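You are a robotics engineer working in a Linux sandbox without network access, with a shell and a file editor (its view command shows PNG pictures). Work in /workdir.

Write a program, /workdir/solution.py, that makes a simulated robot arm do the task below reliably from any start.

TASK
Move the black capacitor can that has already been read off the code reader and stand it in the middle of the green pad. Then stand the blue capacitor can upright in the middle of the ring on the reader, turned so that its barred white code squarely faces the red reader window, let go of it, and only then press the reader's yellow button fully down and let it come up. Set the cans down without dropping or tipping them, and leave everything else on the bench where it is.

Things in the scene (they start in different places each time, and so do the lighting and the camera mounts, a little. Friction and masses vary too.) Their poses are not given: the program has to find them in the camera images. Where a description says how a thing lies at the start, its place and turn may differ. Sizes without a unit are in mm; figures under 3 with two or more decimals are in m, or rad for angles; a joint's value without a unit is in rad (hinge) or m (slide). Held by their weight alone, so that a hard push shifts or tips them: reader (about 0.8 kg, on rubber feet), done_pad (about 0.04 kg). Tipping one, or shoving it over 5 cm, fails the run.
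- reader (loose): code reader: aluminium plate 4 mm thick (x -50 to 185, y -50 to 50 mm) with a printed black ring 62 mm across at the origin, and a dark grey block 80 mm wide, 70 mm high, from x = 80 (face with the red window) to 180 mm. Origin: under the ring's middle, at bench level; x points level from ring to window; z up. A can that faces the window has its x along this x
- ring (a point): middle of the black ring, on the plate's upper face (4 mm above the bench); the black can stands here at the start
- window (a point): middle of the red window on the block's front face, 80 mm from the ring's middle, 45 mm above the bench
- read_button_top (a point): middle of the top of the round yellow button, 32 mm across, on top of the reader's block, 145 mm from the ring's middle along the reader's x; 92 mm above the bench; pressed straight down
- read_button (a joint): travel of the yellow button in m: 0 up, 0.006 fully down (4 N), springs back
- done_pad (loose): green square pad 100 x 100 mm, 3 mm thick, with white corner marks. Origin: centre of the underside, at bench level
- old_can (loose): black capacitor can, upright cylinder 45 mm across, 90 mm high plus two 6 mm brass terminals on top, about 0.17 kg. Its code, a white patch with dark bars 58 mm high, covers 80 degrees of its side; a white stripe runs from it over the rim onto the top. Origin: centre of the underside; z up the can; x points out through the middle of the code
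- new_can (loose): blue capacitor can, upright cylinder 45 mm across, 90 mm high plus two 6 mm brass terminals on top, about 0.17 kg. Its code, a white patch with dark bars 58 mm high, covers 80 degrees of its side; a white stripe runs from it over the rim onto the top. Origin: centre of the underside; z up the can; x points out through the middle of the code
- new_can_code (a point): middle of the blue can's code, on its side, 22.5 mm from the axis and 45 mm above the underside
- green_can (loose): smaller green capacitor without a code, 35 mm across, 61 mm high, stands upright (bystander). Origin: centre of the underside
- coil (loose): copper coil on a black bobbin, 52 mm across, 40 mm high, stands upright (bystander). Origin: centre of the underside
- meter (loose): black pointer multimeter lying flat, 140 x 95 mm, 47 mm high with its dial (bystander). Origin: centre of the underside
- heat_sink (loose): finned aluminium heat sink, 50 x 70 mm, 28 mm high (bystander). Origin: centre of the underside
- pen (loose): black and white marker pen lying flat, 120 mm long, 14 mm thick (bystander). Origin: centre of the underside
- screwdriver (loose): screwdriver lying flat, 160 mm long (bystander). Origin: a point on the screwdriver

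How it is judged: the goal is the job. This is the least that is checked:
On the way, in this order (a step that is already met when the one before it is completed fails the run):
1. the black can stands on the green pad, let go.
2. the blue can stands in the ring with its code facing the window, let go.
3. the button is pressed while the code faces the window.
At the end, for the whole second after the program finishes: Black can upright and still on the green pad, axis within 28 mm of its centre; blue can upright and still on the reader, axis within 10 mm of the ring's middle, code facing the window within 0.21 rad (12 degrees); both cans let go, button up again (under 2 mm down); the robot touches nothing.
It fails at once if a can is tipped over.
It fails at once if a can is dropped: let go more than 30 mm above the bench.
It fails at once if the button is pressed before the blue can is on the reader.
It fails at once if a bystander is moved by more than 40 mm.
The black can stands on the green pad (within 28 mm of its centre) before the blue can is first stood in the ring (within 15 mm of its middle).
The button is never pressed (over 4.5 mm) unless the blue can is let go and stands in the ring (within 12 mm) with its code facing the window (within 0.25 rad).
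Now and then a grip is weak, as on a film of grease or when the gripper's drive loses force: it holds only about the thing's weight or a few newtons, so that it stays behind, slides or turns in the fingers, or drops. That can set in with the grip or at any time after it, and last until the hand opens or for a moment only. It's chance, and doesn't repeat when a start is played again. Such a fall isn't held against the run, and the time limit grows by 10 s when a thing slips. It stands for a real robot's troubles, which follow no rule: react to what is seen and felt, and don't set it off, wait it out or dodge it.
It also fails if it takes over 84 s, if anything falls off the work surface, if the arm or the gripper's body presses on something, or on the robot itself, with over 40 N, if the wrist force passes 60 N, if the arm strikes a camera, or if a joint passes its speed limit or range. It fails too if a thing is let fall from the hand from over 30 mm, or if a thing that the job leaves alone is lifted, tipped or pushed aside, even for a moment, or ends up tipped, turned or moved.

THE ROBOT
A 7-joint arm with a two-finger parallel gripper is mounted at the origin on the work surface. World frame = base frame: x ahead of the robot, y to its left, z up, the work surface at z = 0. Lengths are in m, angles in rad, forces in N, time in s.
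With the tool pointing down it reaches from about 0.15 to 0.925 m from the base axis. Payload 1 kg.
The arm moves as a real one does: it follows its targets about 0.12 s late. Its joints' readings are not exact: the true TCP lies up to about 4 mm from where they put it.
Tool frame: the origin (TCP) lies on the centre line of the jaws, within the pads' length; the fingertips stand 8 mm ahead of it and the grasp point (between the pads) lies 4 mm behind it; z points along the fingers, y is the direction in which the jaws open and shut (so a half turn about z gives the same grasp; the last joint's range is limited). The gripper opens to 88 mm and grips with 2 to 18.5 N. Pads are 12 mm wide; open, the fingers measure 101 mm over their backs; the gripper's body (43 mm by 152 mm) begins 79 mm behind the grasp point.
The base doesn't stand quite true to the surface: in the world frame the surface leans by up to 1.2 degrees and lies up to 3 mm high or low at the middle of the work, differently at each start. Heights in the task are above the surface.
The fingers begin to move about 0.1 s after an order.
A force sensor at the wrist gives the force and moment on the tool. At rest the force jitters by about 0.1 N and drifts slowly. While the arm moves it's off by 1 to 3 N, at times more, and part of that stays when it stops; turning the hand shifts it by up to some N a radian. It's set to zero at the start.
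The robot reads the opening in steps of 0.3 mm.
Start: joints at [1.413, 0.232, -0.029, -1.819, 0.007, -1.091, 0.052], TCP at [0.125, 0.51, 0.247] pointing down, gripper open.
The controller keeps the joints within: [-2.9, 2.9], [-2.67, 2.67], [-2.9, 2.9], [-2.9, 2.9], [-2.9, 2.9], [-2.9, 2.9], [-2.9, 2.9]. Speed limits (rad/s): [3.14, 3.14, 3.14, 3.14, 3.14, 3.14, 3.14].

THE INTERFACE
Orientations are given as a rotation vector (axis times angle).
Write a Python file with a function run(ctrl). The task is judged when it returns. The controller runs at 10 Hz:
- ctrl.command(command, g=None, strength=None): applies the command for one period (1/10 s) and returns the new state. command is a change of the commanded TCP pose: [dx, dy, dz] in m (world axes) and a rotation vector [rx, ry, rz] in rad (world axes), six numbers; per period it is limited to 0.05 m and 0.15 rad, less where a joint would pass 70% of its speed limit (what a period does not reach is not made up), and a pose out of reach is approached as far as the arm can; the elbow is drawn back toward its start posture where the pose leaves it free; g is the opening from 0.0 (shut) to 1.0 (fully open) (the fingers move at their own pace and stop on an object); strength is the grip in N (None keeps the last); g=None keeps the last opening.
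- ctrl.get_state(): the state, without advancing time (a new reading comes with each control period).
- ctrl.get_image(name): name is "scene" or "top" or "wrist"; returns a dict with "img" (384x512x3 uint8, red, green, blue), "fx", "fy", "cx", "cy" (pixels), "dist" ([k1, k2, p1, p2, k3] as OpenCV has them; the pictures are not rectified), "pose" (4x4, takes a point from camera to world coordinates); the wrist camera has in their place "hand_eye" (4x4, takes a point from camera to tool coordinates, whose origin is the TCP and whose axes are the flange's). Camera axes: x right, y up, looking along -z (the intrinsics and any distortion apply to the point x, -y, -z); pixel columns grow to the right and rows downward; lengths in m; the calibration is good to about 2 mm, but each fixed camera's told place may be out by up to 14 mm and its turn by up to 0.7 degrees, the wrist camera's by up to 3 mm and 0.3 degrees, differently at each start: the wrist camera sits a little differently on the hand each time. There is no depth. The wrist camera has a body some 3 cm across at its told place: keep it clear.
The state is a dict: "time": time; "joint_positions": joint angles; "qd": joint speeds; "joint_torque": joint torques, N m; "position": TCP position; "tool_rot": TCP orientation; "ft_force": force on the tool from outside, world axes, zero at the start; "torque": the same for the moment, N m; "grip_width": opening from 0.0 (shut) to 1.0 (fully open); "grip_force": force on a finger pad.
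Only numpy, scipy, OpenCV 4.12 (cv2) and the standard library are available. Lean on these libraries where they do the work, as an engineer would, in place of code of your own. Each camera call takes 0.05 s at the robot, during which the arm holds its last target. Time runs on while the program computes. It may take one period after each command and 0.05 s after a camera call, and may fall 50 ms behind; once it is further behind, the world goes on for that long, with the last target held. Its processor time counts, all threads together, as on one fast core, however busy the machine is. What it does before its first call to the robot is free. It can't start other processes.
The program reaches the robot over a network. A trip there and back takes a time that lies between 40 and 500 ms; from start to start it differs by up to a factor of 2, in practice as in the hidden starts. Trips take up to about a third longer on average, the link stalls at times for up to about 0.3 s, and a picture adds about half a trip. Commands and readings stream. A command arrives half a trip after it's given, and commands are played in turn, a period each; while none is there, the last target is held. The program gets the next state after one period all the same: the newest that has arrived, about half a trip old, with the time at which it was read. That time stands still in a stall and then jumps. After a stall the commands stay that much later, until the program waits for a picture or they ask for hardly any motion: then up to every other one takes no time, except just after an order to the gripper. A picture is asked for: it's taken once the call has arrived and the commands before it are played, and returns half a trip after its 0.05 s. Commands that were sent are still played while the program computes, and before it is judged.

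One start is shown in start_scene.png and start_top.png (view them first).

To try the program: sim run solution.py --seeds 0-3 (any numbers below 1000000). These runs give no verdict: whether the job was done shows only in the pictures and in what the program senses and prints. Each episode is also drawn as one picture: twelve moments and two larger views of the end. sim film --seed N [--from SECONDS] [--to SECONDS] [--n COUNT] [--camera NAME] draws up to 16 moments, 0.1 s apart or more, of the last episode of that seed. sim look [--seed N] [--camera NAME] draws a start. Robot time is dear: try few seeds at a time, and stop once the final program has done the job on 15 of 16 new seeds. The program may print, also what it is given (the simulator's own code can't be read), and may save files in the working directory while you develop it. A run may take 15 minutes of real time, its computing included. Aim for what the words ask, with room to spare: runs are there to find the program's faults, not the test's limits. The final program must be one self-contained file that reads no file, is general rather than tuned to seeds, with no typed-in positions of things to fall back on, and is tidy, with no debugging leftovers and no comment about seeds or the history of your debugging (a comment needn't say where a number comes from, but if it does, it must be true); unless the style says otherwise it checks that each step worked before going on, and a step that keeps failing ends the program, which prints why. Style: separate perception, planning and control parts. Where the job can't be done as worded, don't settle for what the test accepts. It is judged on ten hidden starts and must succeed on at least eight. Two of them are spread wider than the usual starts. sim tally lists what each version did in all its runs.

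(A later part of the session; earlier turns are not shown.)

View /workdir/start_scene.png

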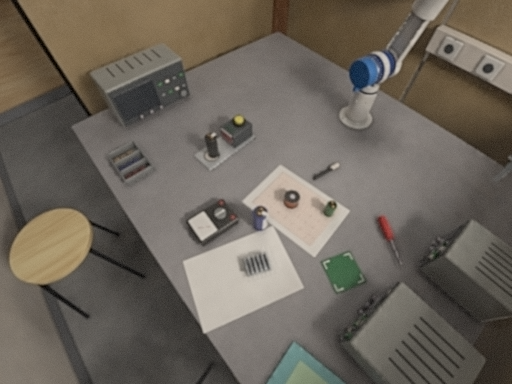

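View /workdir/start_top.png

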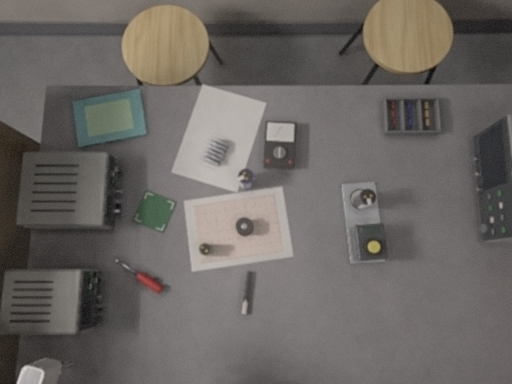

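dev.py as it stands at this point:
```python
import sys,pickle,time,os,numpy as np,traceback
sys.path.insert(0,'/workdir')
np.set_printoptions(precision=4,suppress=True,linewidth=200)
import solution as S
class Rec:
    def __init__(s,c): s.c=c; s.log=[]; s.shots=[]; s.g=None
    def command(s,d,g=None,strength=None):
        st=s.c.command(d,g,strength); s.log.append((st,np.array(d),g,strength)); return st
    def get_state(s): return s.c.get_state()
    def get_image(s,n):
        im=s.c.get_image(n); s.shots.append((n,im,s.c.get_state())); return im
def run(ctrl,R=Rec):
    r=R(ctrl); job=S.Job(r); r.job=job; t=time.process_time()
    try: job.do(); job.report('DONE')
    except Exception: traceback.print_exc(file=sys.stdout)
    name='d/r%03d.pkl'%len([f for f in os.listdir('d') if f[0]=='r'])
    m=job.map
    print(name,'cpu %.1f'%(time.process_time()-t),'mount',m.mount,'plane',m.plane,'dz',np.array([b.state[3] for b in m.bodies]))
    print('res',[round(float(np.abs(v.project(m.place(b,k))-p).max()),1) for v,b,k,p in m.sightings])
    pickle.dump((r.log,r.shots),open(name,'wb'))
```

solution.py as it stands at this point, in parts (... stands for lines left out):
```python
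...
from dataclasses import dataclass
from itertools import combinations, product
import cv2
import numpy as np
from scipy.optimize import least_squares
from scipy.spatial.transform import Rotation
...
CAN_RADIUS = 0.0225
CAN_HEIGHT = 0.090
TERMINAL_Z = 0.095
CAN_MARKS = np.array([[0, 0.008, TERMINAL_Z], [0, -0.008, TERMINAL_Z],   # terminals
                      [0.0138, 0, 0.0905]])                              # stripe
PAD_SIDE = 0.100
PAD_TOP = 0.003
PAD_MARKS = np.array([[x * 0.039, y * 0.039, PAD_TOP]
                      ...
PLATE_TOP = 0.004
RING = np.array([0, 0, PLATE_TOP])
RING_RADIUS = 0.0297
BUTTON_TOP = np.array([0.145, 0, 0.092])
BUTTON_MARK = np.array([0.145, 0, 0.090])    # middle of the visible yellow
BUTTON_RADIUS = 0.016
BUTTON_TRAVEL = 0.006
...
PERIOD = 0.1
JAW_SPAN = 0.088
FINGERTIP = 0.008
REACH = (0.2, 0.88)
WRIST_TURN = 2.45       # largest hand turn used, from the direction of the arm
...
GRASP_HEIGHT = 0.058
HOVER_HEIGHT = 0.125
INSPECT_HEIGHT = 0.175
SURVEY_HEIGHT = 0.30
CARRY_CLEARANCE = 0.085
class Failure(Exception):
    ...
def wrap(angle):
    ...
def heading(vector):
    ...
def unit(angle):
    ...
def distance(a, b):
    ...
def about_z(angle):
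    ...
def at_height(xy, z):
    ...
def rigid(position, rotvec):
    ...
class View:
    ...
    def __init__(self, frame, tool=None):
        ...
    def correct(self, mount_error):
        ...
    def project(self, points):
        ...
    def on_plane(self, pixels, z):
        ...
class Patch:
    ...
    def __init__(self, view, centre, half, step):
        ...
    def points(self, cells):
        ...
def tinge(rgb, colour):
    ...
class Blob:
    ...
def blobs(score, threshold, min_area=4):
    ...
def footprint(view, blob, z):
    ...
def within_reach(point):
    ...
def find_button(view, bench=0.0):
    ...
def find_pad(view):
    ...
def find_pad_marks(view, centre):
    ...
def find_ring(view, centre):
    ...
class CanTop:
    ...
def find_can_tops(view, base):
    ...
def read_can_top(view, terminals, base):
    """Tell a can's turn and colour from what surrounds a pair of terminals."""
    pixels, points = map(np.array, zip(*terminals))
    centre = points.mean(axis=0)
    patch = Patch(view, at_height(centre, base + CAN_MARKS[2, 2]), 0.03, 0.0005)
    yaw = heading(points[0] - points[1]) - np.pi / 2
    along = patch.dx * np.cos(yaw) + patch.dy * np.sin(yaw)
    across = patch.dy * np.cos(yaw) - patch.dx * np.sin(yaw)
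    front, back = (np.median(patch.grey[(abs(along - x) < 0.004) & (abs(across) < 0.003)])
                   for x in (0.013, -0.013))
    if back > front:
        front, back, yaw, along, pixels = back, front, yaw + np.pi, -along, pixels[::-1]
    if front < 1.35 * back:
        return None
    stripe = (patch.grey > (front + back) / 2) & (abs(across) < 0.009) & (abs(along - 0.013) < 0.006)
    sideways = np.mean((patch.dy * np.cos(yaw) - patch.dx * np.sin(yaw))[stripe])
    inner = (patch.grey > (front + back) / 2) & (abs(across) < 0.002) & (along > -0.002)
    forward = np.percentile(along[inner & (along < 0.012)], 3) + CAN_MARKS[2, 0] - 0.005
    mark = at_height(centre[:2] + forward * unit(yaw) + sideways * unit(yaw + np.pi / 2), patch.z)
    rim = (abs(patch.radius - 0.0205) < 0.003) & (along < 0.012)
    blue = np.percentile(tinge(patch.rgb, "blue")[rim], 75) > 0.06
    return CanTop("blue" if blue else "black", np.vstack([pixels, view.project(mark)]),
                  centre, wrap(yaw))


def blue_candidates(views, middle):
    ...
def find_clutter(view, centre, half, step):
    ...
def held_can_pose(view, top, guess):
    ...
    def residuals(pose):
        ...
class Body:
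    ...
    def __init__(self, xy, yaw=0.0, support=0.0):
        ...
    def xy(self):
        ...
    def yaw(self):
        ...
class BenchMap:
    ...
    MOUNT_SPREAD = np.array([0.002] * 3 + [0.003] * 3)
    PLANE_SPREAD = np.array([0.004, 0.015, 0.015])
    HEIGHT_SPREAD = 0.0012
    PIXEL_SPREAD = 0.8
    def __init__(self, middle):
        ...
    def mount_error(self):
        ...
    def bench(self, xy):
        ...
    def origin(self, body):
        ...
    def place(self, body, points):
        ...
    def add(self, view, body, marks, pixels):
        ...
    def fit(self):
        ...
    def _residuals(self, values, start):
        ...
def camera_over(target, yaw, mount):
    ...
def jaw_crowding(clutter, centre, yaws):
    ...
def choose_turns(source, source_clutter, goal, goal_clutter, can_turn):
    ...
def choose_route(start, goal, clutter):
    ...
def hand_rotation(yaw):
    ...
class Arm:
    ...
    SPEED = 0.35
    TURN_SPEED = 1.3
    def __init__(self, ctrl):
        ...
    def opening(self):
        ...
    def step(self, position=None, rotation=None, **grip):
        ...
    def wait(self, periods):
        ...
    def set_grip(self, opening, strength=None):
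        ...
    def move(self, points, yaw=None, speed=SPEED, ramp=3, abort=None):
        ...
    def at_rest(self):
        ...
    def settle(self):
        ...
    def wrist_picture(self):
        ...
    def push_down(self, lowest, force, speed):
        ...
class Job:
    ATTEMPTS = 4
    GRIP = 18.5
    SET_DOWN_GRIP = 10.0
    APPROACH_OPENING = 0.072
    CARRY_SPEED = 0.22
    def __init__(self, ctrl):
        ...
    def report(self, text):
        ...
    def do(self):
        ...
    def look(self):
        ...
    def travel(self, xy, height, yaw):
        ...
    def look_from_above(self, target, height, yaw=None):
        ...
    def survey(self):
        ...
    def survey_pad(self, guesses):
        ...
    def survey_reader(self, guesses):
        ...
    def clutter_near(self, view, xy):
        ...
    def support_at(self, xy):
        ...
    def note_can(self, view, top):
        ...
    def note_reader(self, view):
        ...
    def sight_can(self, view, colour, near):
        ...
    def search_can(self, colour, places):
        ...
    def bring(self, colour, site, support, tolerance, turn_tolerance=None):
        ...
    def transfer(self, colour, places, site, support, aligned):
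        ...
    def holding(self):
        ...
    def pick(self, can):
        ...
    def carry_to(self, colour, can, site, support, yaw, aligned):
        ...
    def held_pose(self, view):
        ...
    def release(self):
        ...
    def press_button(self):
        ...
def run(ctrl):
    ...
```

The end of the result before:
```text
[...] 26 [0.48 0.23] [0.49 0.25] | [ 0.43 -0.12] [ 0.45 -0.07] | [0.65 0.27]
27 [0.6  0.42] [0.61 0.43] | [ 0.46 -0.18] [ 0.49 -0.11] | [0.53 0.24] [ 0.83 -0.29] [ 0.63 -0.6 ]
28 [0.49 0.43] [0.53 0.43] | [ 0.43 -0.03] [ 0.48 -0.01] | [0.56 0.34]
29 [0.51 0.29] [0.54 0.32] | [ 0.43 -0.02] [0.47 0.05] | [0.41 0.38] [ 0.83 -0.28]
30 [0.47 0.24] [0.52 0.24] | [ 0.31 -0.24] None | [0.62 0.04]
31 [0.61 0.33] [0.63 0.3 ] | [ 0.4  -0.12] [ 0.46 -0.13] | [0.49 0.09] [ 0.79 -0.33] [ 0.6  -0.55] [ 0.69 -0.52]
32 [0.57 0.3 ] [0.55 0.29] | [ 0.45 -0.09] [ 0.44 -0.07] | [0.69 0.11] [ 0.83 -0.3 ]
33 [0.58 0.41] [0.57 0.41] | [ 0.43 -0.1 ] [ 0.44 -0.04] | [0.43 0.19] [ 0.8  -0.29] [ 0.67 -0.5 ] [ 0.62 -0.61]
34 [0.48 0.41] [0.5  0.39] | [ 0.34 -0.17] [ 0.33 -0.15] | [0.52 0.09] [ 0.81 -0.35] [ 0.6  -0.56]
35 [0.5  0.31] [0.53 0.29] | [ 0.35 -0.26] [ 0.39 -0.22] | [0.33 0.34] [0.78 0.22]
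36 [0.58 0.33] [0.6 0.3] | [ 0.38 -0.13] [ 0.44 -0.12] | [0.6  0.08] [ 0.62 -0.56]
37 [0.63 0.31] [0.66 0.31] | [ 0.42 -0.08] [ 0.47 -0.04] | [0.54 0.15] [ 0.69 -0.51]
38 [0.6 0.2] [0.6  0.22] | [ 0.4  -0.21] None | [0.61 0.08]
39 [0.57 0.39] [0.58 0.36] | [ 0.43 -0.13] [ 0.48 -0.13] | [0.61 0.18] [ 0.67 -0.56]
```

```bash
cd /workdir; python3 - <<'E'
s=open('solution.py').read()
s=s.replace("CAN_MARKS[2, 0] - 0.005","CAN_MARKS[2, 0] - 0.0057")
s=s.replace("""    stripe = (patch.grey > (front + back) / 2) & (abs""","""    white = (patch.grey > (front + back) / 2) & (tinge(patch.rgb, "brass") < 0.1)
    stripe = white & (abs""")
s=s.replace("inner = (patch.grey > (front + back) / 2) &","inner = white &")
open('solution.py','w').write(s)
E
sim run dev.py --seeds 1
```

```text
seed 1: ran (40.71 s, 0.39 s of it while the program computed)
  peaks (forces smoothed over 0.04 s; joint_speed as a share of its limit): {'wrist_N': 11.75, 'joint_speed': 0.43}
  printed:
     11.4 s  in hand None
     14.5 s  in hand [ 0.0005 -0.0001 -0.0578 -1.5263]
     16.1 s  touched 0.005263375944135978
     17.7 s  black can stands 1.1 mm from its goal
     23.7 s  in hand [ 0.0011 -0.0005 -0.0568 -1.8838]
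     27.3 s  in hand [ 0.0011 -0.0004 -0.0572 -1.8672]
     32.1 s  touched 0.0001885961611634568
     33.5 s  blue can stands 3.7 mm from its goal, turned by -0.4 deg
     39.2 s  button pressed to its stop, 3.8 mm down
     39.2 s  DONE
    d/r000.pkl cpu 1.2 mount [ 0.0023 -0.0007  0.0003  0.0005  0.0003 -0.0046] plane [ 0.002  -0.0148 -0.0061] dz [-0.0006 -0.0005  0.0006  0.      0.0007 -0.    ]
    res [0.5, 2.2, 0.6, 0.3, 0.1, 0.4, 0.5, 0.5, 0.2, 0.4, 0.5, 0.3, 0.8, 1.1]
seed 1 drawn, picture: /workdir/pics/film_3_1.png
1 run
```

View /workdir/pics/film_3_1.png

```bash
cd /workdir; cat > show.py <<'E'
import pickle,cv2,mont,sys,numpy as np
np.set_printoptions(precision=4,suppress=True,linewidth=200)
log,shots=pickle.load(open('d/r%03d.pkl'%int(sys.argv[1]),'rb'))
ims=[]
for i,(n,im,s) in enumerate(shots):
    a=im['img'][...,::-1].copy();cv2.putText(a,f"{i} {s['time']:.1f}",(5,20),0,.6,(0,255,255),2);ims.append(a)
mont.mont(ims,4,'m1.png')
p=log[0][0]['position'].copy()
rs=[tuple(map(float,a.split('-'))) for a in sys.argv[2:]]
for s,d,g,st in log:
    p=p+d[:3]
    if any(a<=s['time']<=b for a,b in rs): print('%.2f cz %.4f'%(s['time'],p[2]),s['position'],s['ft_force'].round(1),'w %.1f f %.1f qd %.3f'%(s['grip_width']*88,s['grip_force'],abs(s['qd']).max()),g,st)
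E
python3 show.py 0 8.5-11.5 14.5-17 27.3-33 35.5-39.2
```

View /workdir/m1.png

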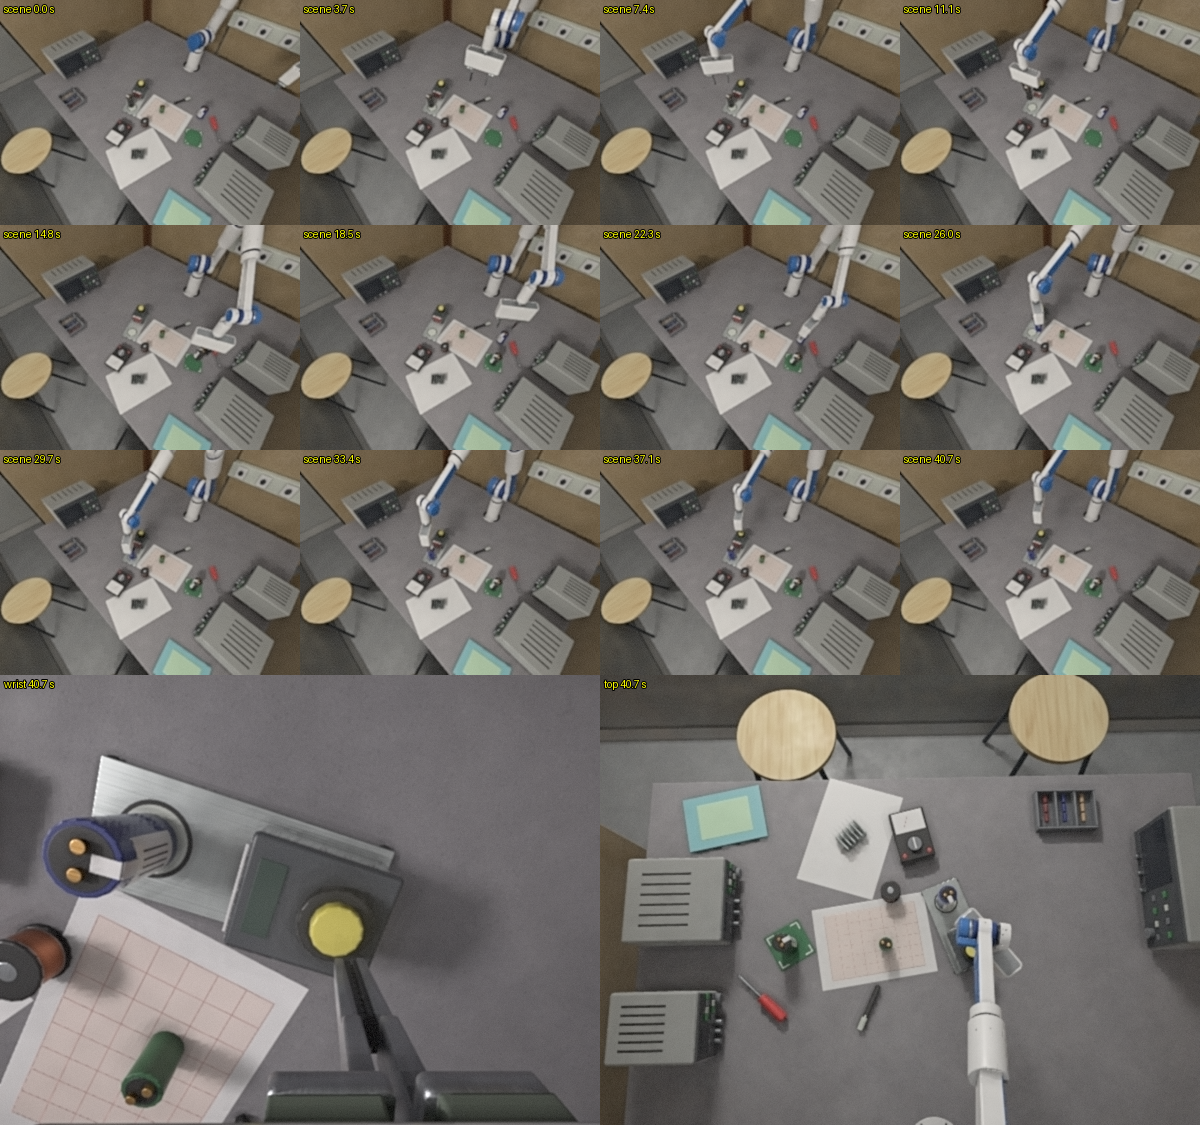

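```text
8.51 cz 0.1296 [ 0.5962 -0.0623  0.1299] [-0.8 -0.2  0.1] w 72.2 f 0.0 qd 0.008 None None
8.82 cz 0.1278 [ 0.5961 -0.0624  0.1303] [-0.9 -0.2  0.1] w 72.2 f 0.0 qd 0.004 None None
8.93 cz 0.1213 [ 0.5963 -0.0625  0.1299] [-1.1 -0.1 -0.1] w 72.2 f 0.0 qd 0.046 None None
9.02 cz 0.1101 [ 0.5968 -0.0623  0.1286] [-0.9 -0.3 -0.1] w 72.2 f 0.0 qd 0.087 None None
9.13 cz 0.0970 [ 0.5975 -0.0619  0.1205] [-1.1  0.1  0.6] w 72.2 f 0.0 qd 0.186 None None
9.23 cz 0.0839 [ 0.5972 -0.0618  0.1085] [-0.4 -0.   0.5] w 72.2 f 0.0 qd 0.226 None None
9.33 cz 0.0727 [ 0.5968 -0.0618  0.0957] [-0.9 -0.3  0.3] w 72.2 f 0.0 qd 0.240 None None
9.43 cz 0.0661 [ 0.5967 -0.0619  0.0843] [-1.   0.3 -0.1] w 72.2 f 0.0 qd 0.230 None None
9.53 cz 0.0643 [ 0.5965 -0.0618  0.073 ] [-1.3  0.1 -0.3] w 72.2 f 0.0 qd 0.159 None None
9.62 cz 0.0643 [ 0.5964 -0.0618  0.0674] [-0.9 -0.3  0.3] w 72.2 f 0.0 qd 0.080 None None
9.73 cz 0.0643 [ 0.5967 -0.0619  0.0654] [-0.7  0.   0.2] w 72.2 f 0.0 qd 0.041 0.0 18.5
9.82 cz 0.0643 [ 0.597  -0.0619  0.065 ] [-0.8  0.   0.2] w 71.2 f 0.0 qd 0.040 None None
9.93 cz 0.0643 [ 0.5968 -0.0619  0.0645] [-0.7  0.2  0.1] w 56.2 f 0.0 qd 0.038 None None
10.03 cz 0.0643 [ 0.5968 -0.0619  0.0642] [-0.7 -0.1 -0.3] w 44.6 f 18.5 qd 0.034 None None
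10.13 cz 0.0662 [ 0.5967 -0.0619  0.0642] [-0.8 -0.1 -0.8] w 44.6 f 18.5 qd 0.036 None None
10.23 cz 0.0729 [ 0.5963 -0.0617  0.0646] [-0.8 -0.2 -1.7] w 44.6 f 18.5 qd 0.033 None None
10.32 cz 0.0846 [ 0.5956 -0.0616  0.0669] [-0.4 -0.5 -1.9] w 44.6 f 18.5 qd 0.090 None None
10.43 cz 0.0981 [ 0.5948 -0.0617  0.0734] [-0.9 -0.  -1.6] w 44.6 f 18.5 qd 0.163 None None
10.53 cz 0.1116 [ 0.5956 -0.0618  0.0845] [-0.8 -0.5 -2.6] w 44.6 f 18.5 qd 0.227 None None
10.63 cz 0.1251 [ 0.5966 -0.0618  0.0982] [-0.5 -0.3 -2.7] w 44.6 f 18.5 qd 0.253 None None
10.73 cz 0.1367 [ 0.5969 -0.0618  0.112 ] [-1.2 -0.2 -2.2] w 44.6 f 18.5 qd 0.262 None None
10.83 cz 0.1435 [ 0.597  -0.0618  0.1252] [-1.6  0.9 -1.6] w 44.6 f 18.5 qd 0.242 None None
10.93 cz 0.1453 [ 0.5972 -0.0619  0.1356] [-0.5 -0.1 -1.4] w 44.6 f 18.5 qd 0.180 None None
11.03 cz 0.1453 [ 0.5973 -0.0619  0.1432] [-1.  -0.2 -1.2] w 44.6 f 18.5 qd 0.087 None None
11.13 cz 0.1453 [ 0.597  -0.0618  0.1455] [-0.8  0.1 -1.7] w 44.6 f 18.5 qd 0.027 None None
11.23 cz 0.1453 [ 0.5969 -0.0618  0.1458] [-0.9 -0.1 -1.9] w 44.6 f 18.5 qd 0.027 None None
14.64 cz 0.1396 [0.4931 0.3619 0.1419] [-0.8  0.  -1.8] w 44.6 f 18.5 qd 0.004 None None
14.74 cz 0.1341 [0.4932 0.3621 0.1416] [-0.9 -0.2 -1.6] w 44.6 f 18.5 qd 0.023 None None
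14.83 cz 0.1244 [0.4939 0.3628 0.1401] [-0.6 -0.  -1.5] w 44.6 f 18.5 qd 0.083 None None
14.95 cz 0.1132 [0.494  0.3631 0.1332] [-1.1 -0.5 -1.9] w 44.6 f 18.5 qd 0.158 None None
15.04 cz 0.1020 [0.4933 0.3626 0.1239] [-0.6 -0.3 -1.6] w 44.6 f 18.5 qd 0.201 None None
15.14 cz 0.0908 [0.4927 0.3622 0.1124] [-0.7 -0.5 -1.6] w 44.6 f 18.5 qd 0.211 None None
15.24 cz 0.0796 [0.4925 0.3621 0.1016] [-0.6 -0.2 -2.1] w 44.6 f 18.5 qd 0.206 None None
15.33 cz 0.0700 [0.4926 0.3622 0.0918] [-0.6 -0.4 -2.1] w 44.6 f 18.5 qd 0.213 None None
15.44 cz 0.0644 [0.4925 0.3621 0.0801] [-0.7 -0.5 -1.3] w 44.6 f 18.5 qd 0.193 None None
15.53 cz 0.0629 [0.4923 0.3619 0.0716] [-1.   0.2 -2.1] w 44.6 f 18.5 qd 0.139 None None
15.64 cz 0.0629 [0.4923 0.3618 0.0656] [-1.1 -0.3 -2.3] w 44.6 f 18.5 qd 0.066 0.0 10.0
15.74 cz 0.0629 [0.4926 0.3619 0.0642] [-1.2 -0.2  1.6] w 44.9 f 10.0 qd 0.016 None None
15.85 cz 0.0629 [0.4927 0.362  0.0642] [-1.1 -0.3  0.8] w 44.9 f 10.0 qd 0.012 None None
15.93 cz 0.0629 [0.4927 0.362  0.0642] [-1.2 -0.3  0.3] w 44.9 f 10.0 qd 0.013 None None
16.04 cz 0.0621 [0.4927 0.362  0.0642] [-1.1 -0.3  1.6] w 44.9 f 10.0 qd 0.011 None None
16.15 cz 0.0613 [0.4927 0.362  0.0641] [-1.2 -0.4  3.8] w 44.9 f 10.0 qd 0.011 None None
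16.24 cz 0.0613 [0.493  0.3621 0.0641] [-1.9 -0.6  6.7] w 44.9 f 10.0 qd 0.014 0.8181818181818181 None
16.34 cz 0.0613 [0.4935 0.3624 0.0641] [-2.  -1.   7.6] w 44.9 f 10.0 qd 0.010 None None
16.43 cz 0.0613 [0.4932 0.3626 0.0626] [-0.8 -0.1  0. ] w 54.9 f 0.0 qd 0.022 None None
16.54 cz 0.0613 [0.4928 0.3625 0.0618] [-0.9 -0.2  0.1] w 69.5 f 0.0 qd 0.010 None None
16.64 cz 0.0635 [0.4927 0.3623 0.0618] [-0.5 -0.1  0.1] w 71.8 f 0.0 qd 0.010 None None
16.74 cz 0.0718 [0.4926 0.3622 0.0618] [-0.6  0.2  0.2] w 71.8 f 0.0 qd 0.020 None None
16.85 cz 0.0860 [0.4914 0.3612 0.0632] [-0.5 -0.1 -0.6] w 71.8 f 0.0 qd 0.107 None None
16.94 cz 0.1025 [0.4909 0.3607 0.0701] [-0.5 -0.2  0.5] w 72.2 f 0.0 qd 0.203 None None
27.36 cz 0.1431 [ 0.6018 -0.0461  0.1454] [-1.4  0.7 -2.1] w 44.6 f 18.4 qd 0.019 None None
27.46 cz 0.1375 [ 0.6018 -0.0465  0.1449] [-1.6  0.7 -2.2] w 44.6 f 18.4 qd 0.088 None None
27.56 cz 0.1280 [ 0.602  -0.0462  0.1424] [-1.   0.6 -2. ] w 44.6 f 18.4 qd 0.128 None None
27.67 cz 0.1169 [ 0.6021 -0.0457  0.137 ] [-1.   0.4 -1.4] w 44.6 f 18.4 qd 0.166 None None
27.76 cz 0.1057 [ 0.6019 -0.0454  0.1282] [-1.7  0.4 -2. ] w 44.6 f 18.4 qd 0.202 None None
27.86 cz 0.0946 [ 0.6014 -0.0451  0.1166] [-1.4  1.  -2.1] w 44.6 f 18.4 qd 0.213 None None
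27.96 cz 0.0835 [ 0.6013 -0.0452  0.1056] [-1.4  0.8 -1.4] w 44.6 f 18.4 qd 0.211 None None
28.05 cz 0.0739 [ 0.6014 -0.0453  0.0958] [-1.2  1.1 -2.2] w 44.6 f 18.4 qd 0.216 None None
28.14 cz 0.0684 [ 0.6014 -0.0453  0.0858] [-0.9  1.1 -1.7] w 44.6 f 18.4 qd 0.200 None None
28.25 cz 0.0669 [ 0.6011 -0.0452  0.0756] [-1.3  0.5 -2.3] w 44.6 f 18.4 qd 0.146 None None
28.35 cz 0.0669 [ 0.601  -0.0452  0.0699] [-1.1  0.6 -2.3] w 44.9 f 9.9 qd 0.091 0.0 10.0
28.46 cz 0.0669 [ 0.6013 -0.0453  0.0678] [-1.3  0.6 -2. ] w 44.9 f 10.0 qd 0.077 None None
28.57 cz 0.0669 [ 0.6013 -0.0453  0.0667] [-1.4  0.5 -2.3] w 44.9 f 10.0 qd 0.076 None None
28.67 cz 0.0669 [ 0.6012 -0.0452  0.0666] [-1.4  0.6 -2.2] w 44.9 f 10.0 qd 0.071 None None
28.76 cz 0.0669 [ 0.6013 -0.0452  0.067 ] [-1.3  0.7 -2.1] w 44.9 f 10.0 qd 0.070 None None
28.86 cz 0.0669 [ 0.6014 -0.0452  0.0673] [-1.3  0.7 -2. ] w 44.9 f 10.0 qd 0.066 None None
28.96 cz 0.0669 [ 0.6014 -0.0452  0.0674] [-1.2  0.8 -2.1] w 44.9 f 10.0 qd 0.064 None None
29.06 cz 0.0669 [ 0.6014 -0.0452  0.0675] [-1.4  0.8 -2.3] w 44.9 f 10.0 qd 0.063 None None
29.16 cz 0.0669 [ 0.6014 -0.0452  0.0675] [-1.2  0.9 -2.3] w 44.9 f 10.0 qd 0.060 None None
29.26 cz 0.0669 [ 0.6014 -0.0452  0.0676] [-1.3  0.7 -2.2] w 44.9 f 10.0 qd 0.056 None None
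29.36 cz 0.0669 [ 0.6014 -0.0452  0.0676] [-1.3  0.7 -2.3] w 44.9 f 10.0 qd 0.055 None None
29.46 cz 0.0669 [ 0.6014 -0.0452  0.0676] [-1.2  0.8 -2.1] w 44.9 f 10.0 qd 0.053 None None
29.56 cz 0.0669 [ 0.6014 -0.0452  0.0676] [-1.1  0.9 -2.2] w 44.9 f 10.0 qd 0.050 None None
29.64 cz 0.0669 [ 0.6014 -0.0452  0.0676] [-1.3  0.9 -2.3] w 44.9 f 10.0 qd 0.048 None None
29.74 cz 0.0669 [ 0.6014 -0.0452  0.0676] [-1.3  0.9 -2.2] w 44.9 f 10.0 qd 0.047 None None
29.86 cz 0.0669 [ 0.6014 -0.0452  0.0676] [-1.2  0.9 -2.1] w 44.9 f 10.0 qd 0.045 None None
29.96 cz 0.0669 [ 0.6014 -0.0452  0.0676] [-1.3  0.8 -2.2] w 44.9 f 10.0 qd 0.044 None None
30.05 cz 0.0669 [ 0.6014 -0.0452  0.0676] [-1.4  0.7 -2.1] w 44.9 f 10.0 qd 0.043 None None
30.16 cz 0.0669 [ 0.6014 -0.0452  0.0676] [-1.3  0.8 -2.3] w 44.9 f 10.0 qd 0.040 None None
30.26 cz 0.0669 [ 0.6014 -0.0452  0.0676] [-1.4  0.7 -2.2] w 44.9 f 10.0 qd 0.039 None None
30.37 cz 0.0669 [ 0.6014 -0.0452  0.0676] [-1.2  0.7 -2.1] w 44.9 f 10.0 qd 0.039 None None
30.45 cz 0.0669 [ 0.6014 -0.0452  0.0676] [-1.3  0.9 -2.3] w 44.9 f 10.0 qd 0.037 None None
30.56 cz 0.0669 [ 0.6014 -0.0452  0.0676] [-1.3  0.8 -2.2] w 44.9 f 10.0 qd 0.035 None None
30.66 cz 0.0669 [ 0.6014 -0.0452  0.0676] [-1.2  0.7 -2.2] w 44.9 f 10.0 qd 0.033 None None
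30.76 cz 0.0669 [ 0.6014 -0.0452  0.0676] [-1.2  0.7 -2.2] w 44.9 f 10.0 qd 0.033 None None
30.86 cz 0.0669 [ 0.6014 -0.0452  0.0676] [-1.2  0.9 -2.1] w 44.9 f 10.0 qd 0.033 None None
30.97 cz 0.0669 [ 0.6014 -0.0452  0.0676] [-1.3  0.8 -2.2] w 44.9 f 10.0 qd 0.030 None None
31.06 cz 0.0669 [ 0.6014 -0.0452  0.0676] [-1.4  0.8 -2.1] w 44.9 f 10.0 qd 0.028 None None
31.16 cz 0.0669 [ 0.6014 -0.0452  0.0676] [-1.2  0.8 -2.3] w 44.9 f 10.0 qd 0.028 None None
31.24 cz 0.0661 [ 0.6014 -0.0452  0.0676] [-1.3  0.7 -2.1] w 44.9 f 10.0 qd 0.027 None None
31.36 cz 0.0653 [ 0.6014 -0.0452  0.0675] [-1.3  0.8 -2. ] w 44.9 f 10.0 qd 0.024 None None
31.46 cz 0.0645 [ 0.6015 -0.0452  0.0671] [-1.3  0.9 -1.9] w 44.9 f 10.0 qd 0.027 None None
31.56 cz 0.0637 [ 0.6016 -0.0452  0.0667] [-1.2  0.8 -1.9] w 44.9 f 10.0 qd 0.025 None None
31.66 cz 0.0629 [ 0.6017 -0.0452  0.0663] [-1.3  0.6 -2.2] w 44.9 f 10.0 qd 0.023 None None
31.76 cz 0.0621 [ 0.6017 -0.0452  0.0654] [-1.3  0.9 -1.9] w 44.9 f 10.0 qd 0.022 None None
31.85 cz 0.0613 [ 0.6016 -0.0452  0.0643] [-1.6  0.9 -1.9] w 44.9 f 10.0 qd 0.022 None None
31.96 cz 0.0605 [ 0.6015 -0.0452  0.0632] [-1.5  1.  -0.1] w 44.9 f 10.0 qd 0.028 None None
32.06 cz 0.0597 [ 0.6019 -0.0455  0.063 ] [-2.   0.7  2.4] w 44.9 f 9.9 qd 0.018 None None
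32.16 cz 0.0597 [ 0.6024 -0.0458  0.0629] [-2.8  0.7  5.4] w 44.9 f 9.9 qd 0.023 0.8181818181818181 None
32.25 cz 0.0597 [ 0.6028 -0.0459  0.0628] [-3.1  0.9  7.7] w 44.9 f 10.0 qd 0.017 None None
32.36 cz 0.0597 [ 0.6019 -0.0451  0.0608] [-1.7  1.   0.4] w 57.5 f 0.0 qd 0.025 None None
32.46 cz 0.0621 [ 0.6013 -0.045   0.0601] [-1.6  1.   0.2] w 69.8 f 0.0 qd 0.015 None None
32.56 cz 0.0710 [ 0.6013 -0.0451  0.06  ] [-1.2  0.8  0.1] w 71.8 f 0.0 qd 0.026 None None
32.66 cz 0.0863 [ 0.6    -0.0451  0.0618] [-1.2  0.6 -0.2] w 71.8 f 0.0 qd 0.114 None None
32.76 cz 0.1040 [ 0.5993 -0.0451  0.0703] [-2.2  1.   0.4] w 71.8 f 0.0 qd 0.227 None None
32.85 cz 0.1193 [ 0.6003 -0.0452  0.0843] [-1.1  0.7  0.6] w 72.2 f 0.0 qd 0.300 None None
32.96 cz 0.1281 [ 0.6013 -0.0452  0.1033] [-1.5  1.1  0.4] w 72.2 f 0.0 qd 0.306 None None
35.51 cz 0.1059 [ 0.4666 -0.1     0.1185] [-0.9  0.1  0.6] w 0.3 f 0.0 qd 0.168 None None
35.62 cz 0.1046 [ 0.4665 -0.1002  0.1109] [-1.3  0.5  0.2] w 0.3 f 0.0 qd 0.119 None None
35.71 cz 0.1046 [ 0.4666 -0.1003  0.1071] [-1.2  0.3  0.4] w 0.3 f 0.0 qd 0.062 None None
35.82 cz 0.1046 [ 0.4669 -0.1003  0.1056] [-1.4  0.6  0.1] w 0.3 f 0.0 qd 0.017 None None
35.92 cz 0.1046 [ 0.4672 -0.1003  0.1055] [-1.5  0.8  0.3] w 0.3 f 0.0 qd 0.006 None None
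36.02 cz 0.1046 [ 0.4672 -0.1002  0.1054] [-1.5  0.8  0.2] w 0.3 f 0.0 qd 0.006 None None
36.11 cz 0.1041 [ 0.4672 -0.1001  0.1054] [-1.5  0.7  0.2] w 0.3 f 0.0 qd 0.005 None None
36.22 cz 0.1036 [ 0.4672 -0.1001  0.1053] [-1.5  0.8  0.1] w 0.3 f 0.0 qd 0.008 None None
36.33 cz 0.1031 [ 0.4672 -0.1002  0.105 ] [-1.4  0.6  0.3] w 0.3 f 0.0 qd 0.010 None None
36.42 cz 0.1026 [ 0.4672 -0.1002  0.1044] [-1.2  0.5  0.1] w 0.3 f 0.0 qd 0.011 None None
36.51 cz 0.1021 [ 0.4672 -0.1002  0.1039] [-1.5  0.6  0.2] w 0.3 f 0.0 qd 0.010 None None
36.62 cz 0.1016 [ 0.4672 -0.1002  0.1033] [-1.5  0.7  0.1] w 0.3 f 0.0 qd 0.011 None None
36.72 cz 0.1011 [ 0.4672 -0.1002  0.1029] [-1.8  0.8  1.1] w 0.3 f 0.5 qd 0.011 None None
36.82 cz 0.1006 [ 0.4672 -0.1002  0.1025] [-1.9  0.8  1.2] w 0.3 f 0.7 qd 0.012 None None
36.92 cz 0.1001 [ 0.4672 -0.1002  0.1019] [-2.2  0.7  1.7] w 0.3 f 0.8 qd 0.011 None None
37.01 cz 0.0996 [ 0.4671 -0.1002  0.1015] [-2.1  0.8  2.2] w 0.3 f 0.9 qd 0.012 None None
37.12 cz 0.0991 [ 0.4671 -0.1002  0.1009] [-2.2  0.9  2.1] w 0.3 f 1.0 qd 0.010 None None
37.23 cz 0.0986 [ 0.4671 -0.1002  0.1004] [-2.2  0.9  2.6] w 0.3 f 1.1 qd 0.013 None None
37.32 cz 0.0981 [ 0.4671 -0.1002  0.0999] [-2.3  1.2  2.7] w 0.3 f 1.2 qd 0.010 None None
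37.41 cz 0.0976 [ 0.4671 -0.1002  0.0995] [-2.2  1.2  3. ] w 0.3 f 1.3 qd 0.012 None None
37.52 cz 0.0971 [ 0.4671 -0.1002  0.0989] [-2.4  1.   3.2] w 0.3 f 1.5 qd 0.011 None None
37.62 cz 0.0966 [ 0.4671 -0.1002  0.0984] [-2.3  1.3  3.4] w 0.3 f 1.6 qd 0.011 None None
37.72 cz 0.0961 [ 0.4671 -0.1002  0.0979] [-2.4  1.3  3.4] w 0.3 f 1.7 qd 0.013 None None
37.81 cz 0.0956 [ 0.4671 -0.1002  0.0975] [-2.6  1.2  3.9] w 0.3 f 1.8 qd 0.011 None None
37.92 cz 0.0951 [ 0.4671 -0.1002  0.097 ] [-3.   1.3  5.5] w 0.3 f 2.6 qd 0.004 None None
38.00 cz 0.0946 [ 0.4671 -0.1003  0.0969] [-3.8  1.8  7.7] w 0.3 f 3.7 qd 0.002 None None
38.12 cz 0.0959 [ 0.4672 -0.1003  0.0968] [-5.1  2.  10.9] w 0.3 f 5.2 qd 0.004 None None
38.22 cz 0.1006 [ 0.4672 -0.1003  0.0968] [-5.4  2.3 11.2] w 0.3 f 5.5 qd 0.002 None None
38.32 cz 0.1086 [ 0.4671 -0.1002  0.0971] [-1.8  0.9  3.7] w 0.3 f 1.9 qd 0.023 None None
38.41 cz 0.1180 [ 0.467  -0.1002  0.1003] [-0.   1.   2.1] w 0.3 f 1.1 qd 0.154 None None
38.52 cz 0.1273 [ 0.4657 -0.0999  0.108 ] [-0.9  1.  -0.2] w 0.3 f 0.0 qd 0.203 None None
38.62 cz 0.1366 [ 0.4659 -0.1     0.1175] [-0.9  0.8 -0.2] w 0.3 f 0.0 qd 0.218 None None
38.72 cz 0.1447 [ 0.4668 -0.0997  0.1276] [-1.6  0.9  0.5] w 0.3 f 0.0 qd 0.220 None None
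38.81 cz 0.1493 [ 0.4671 -0.0999  0.1364] [-0.6  0.6  0.6] w 0.3 f 0.0 qd 0.203 None None
38.92 cz 0.1506 [ 0.4673 -0.1001  0.1449] [-1.7  0.8 -0.1] w 0.3 f 0.0 qd 0.144 None None
38.92 cz 0.1506 [ 0.4673 -0.1001  0.1449] [-1.7  0.8 -0.1] w 0.3 f 0.0 qd 0.144 None None
38.92 cz 0.1506 [ 0.4673 -0.1001  0.1449] [-1.7  0.8 -0.1] w 0.3 f 0.0 qd 0.144 None None
```

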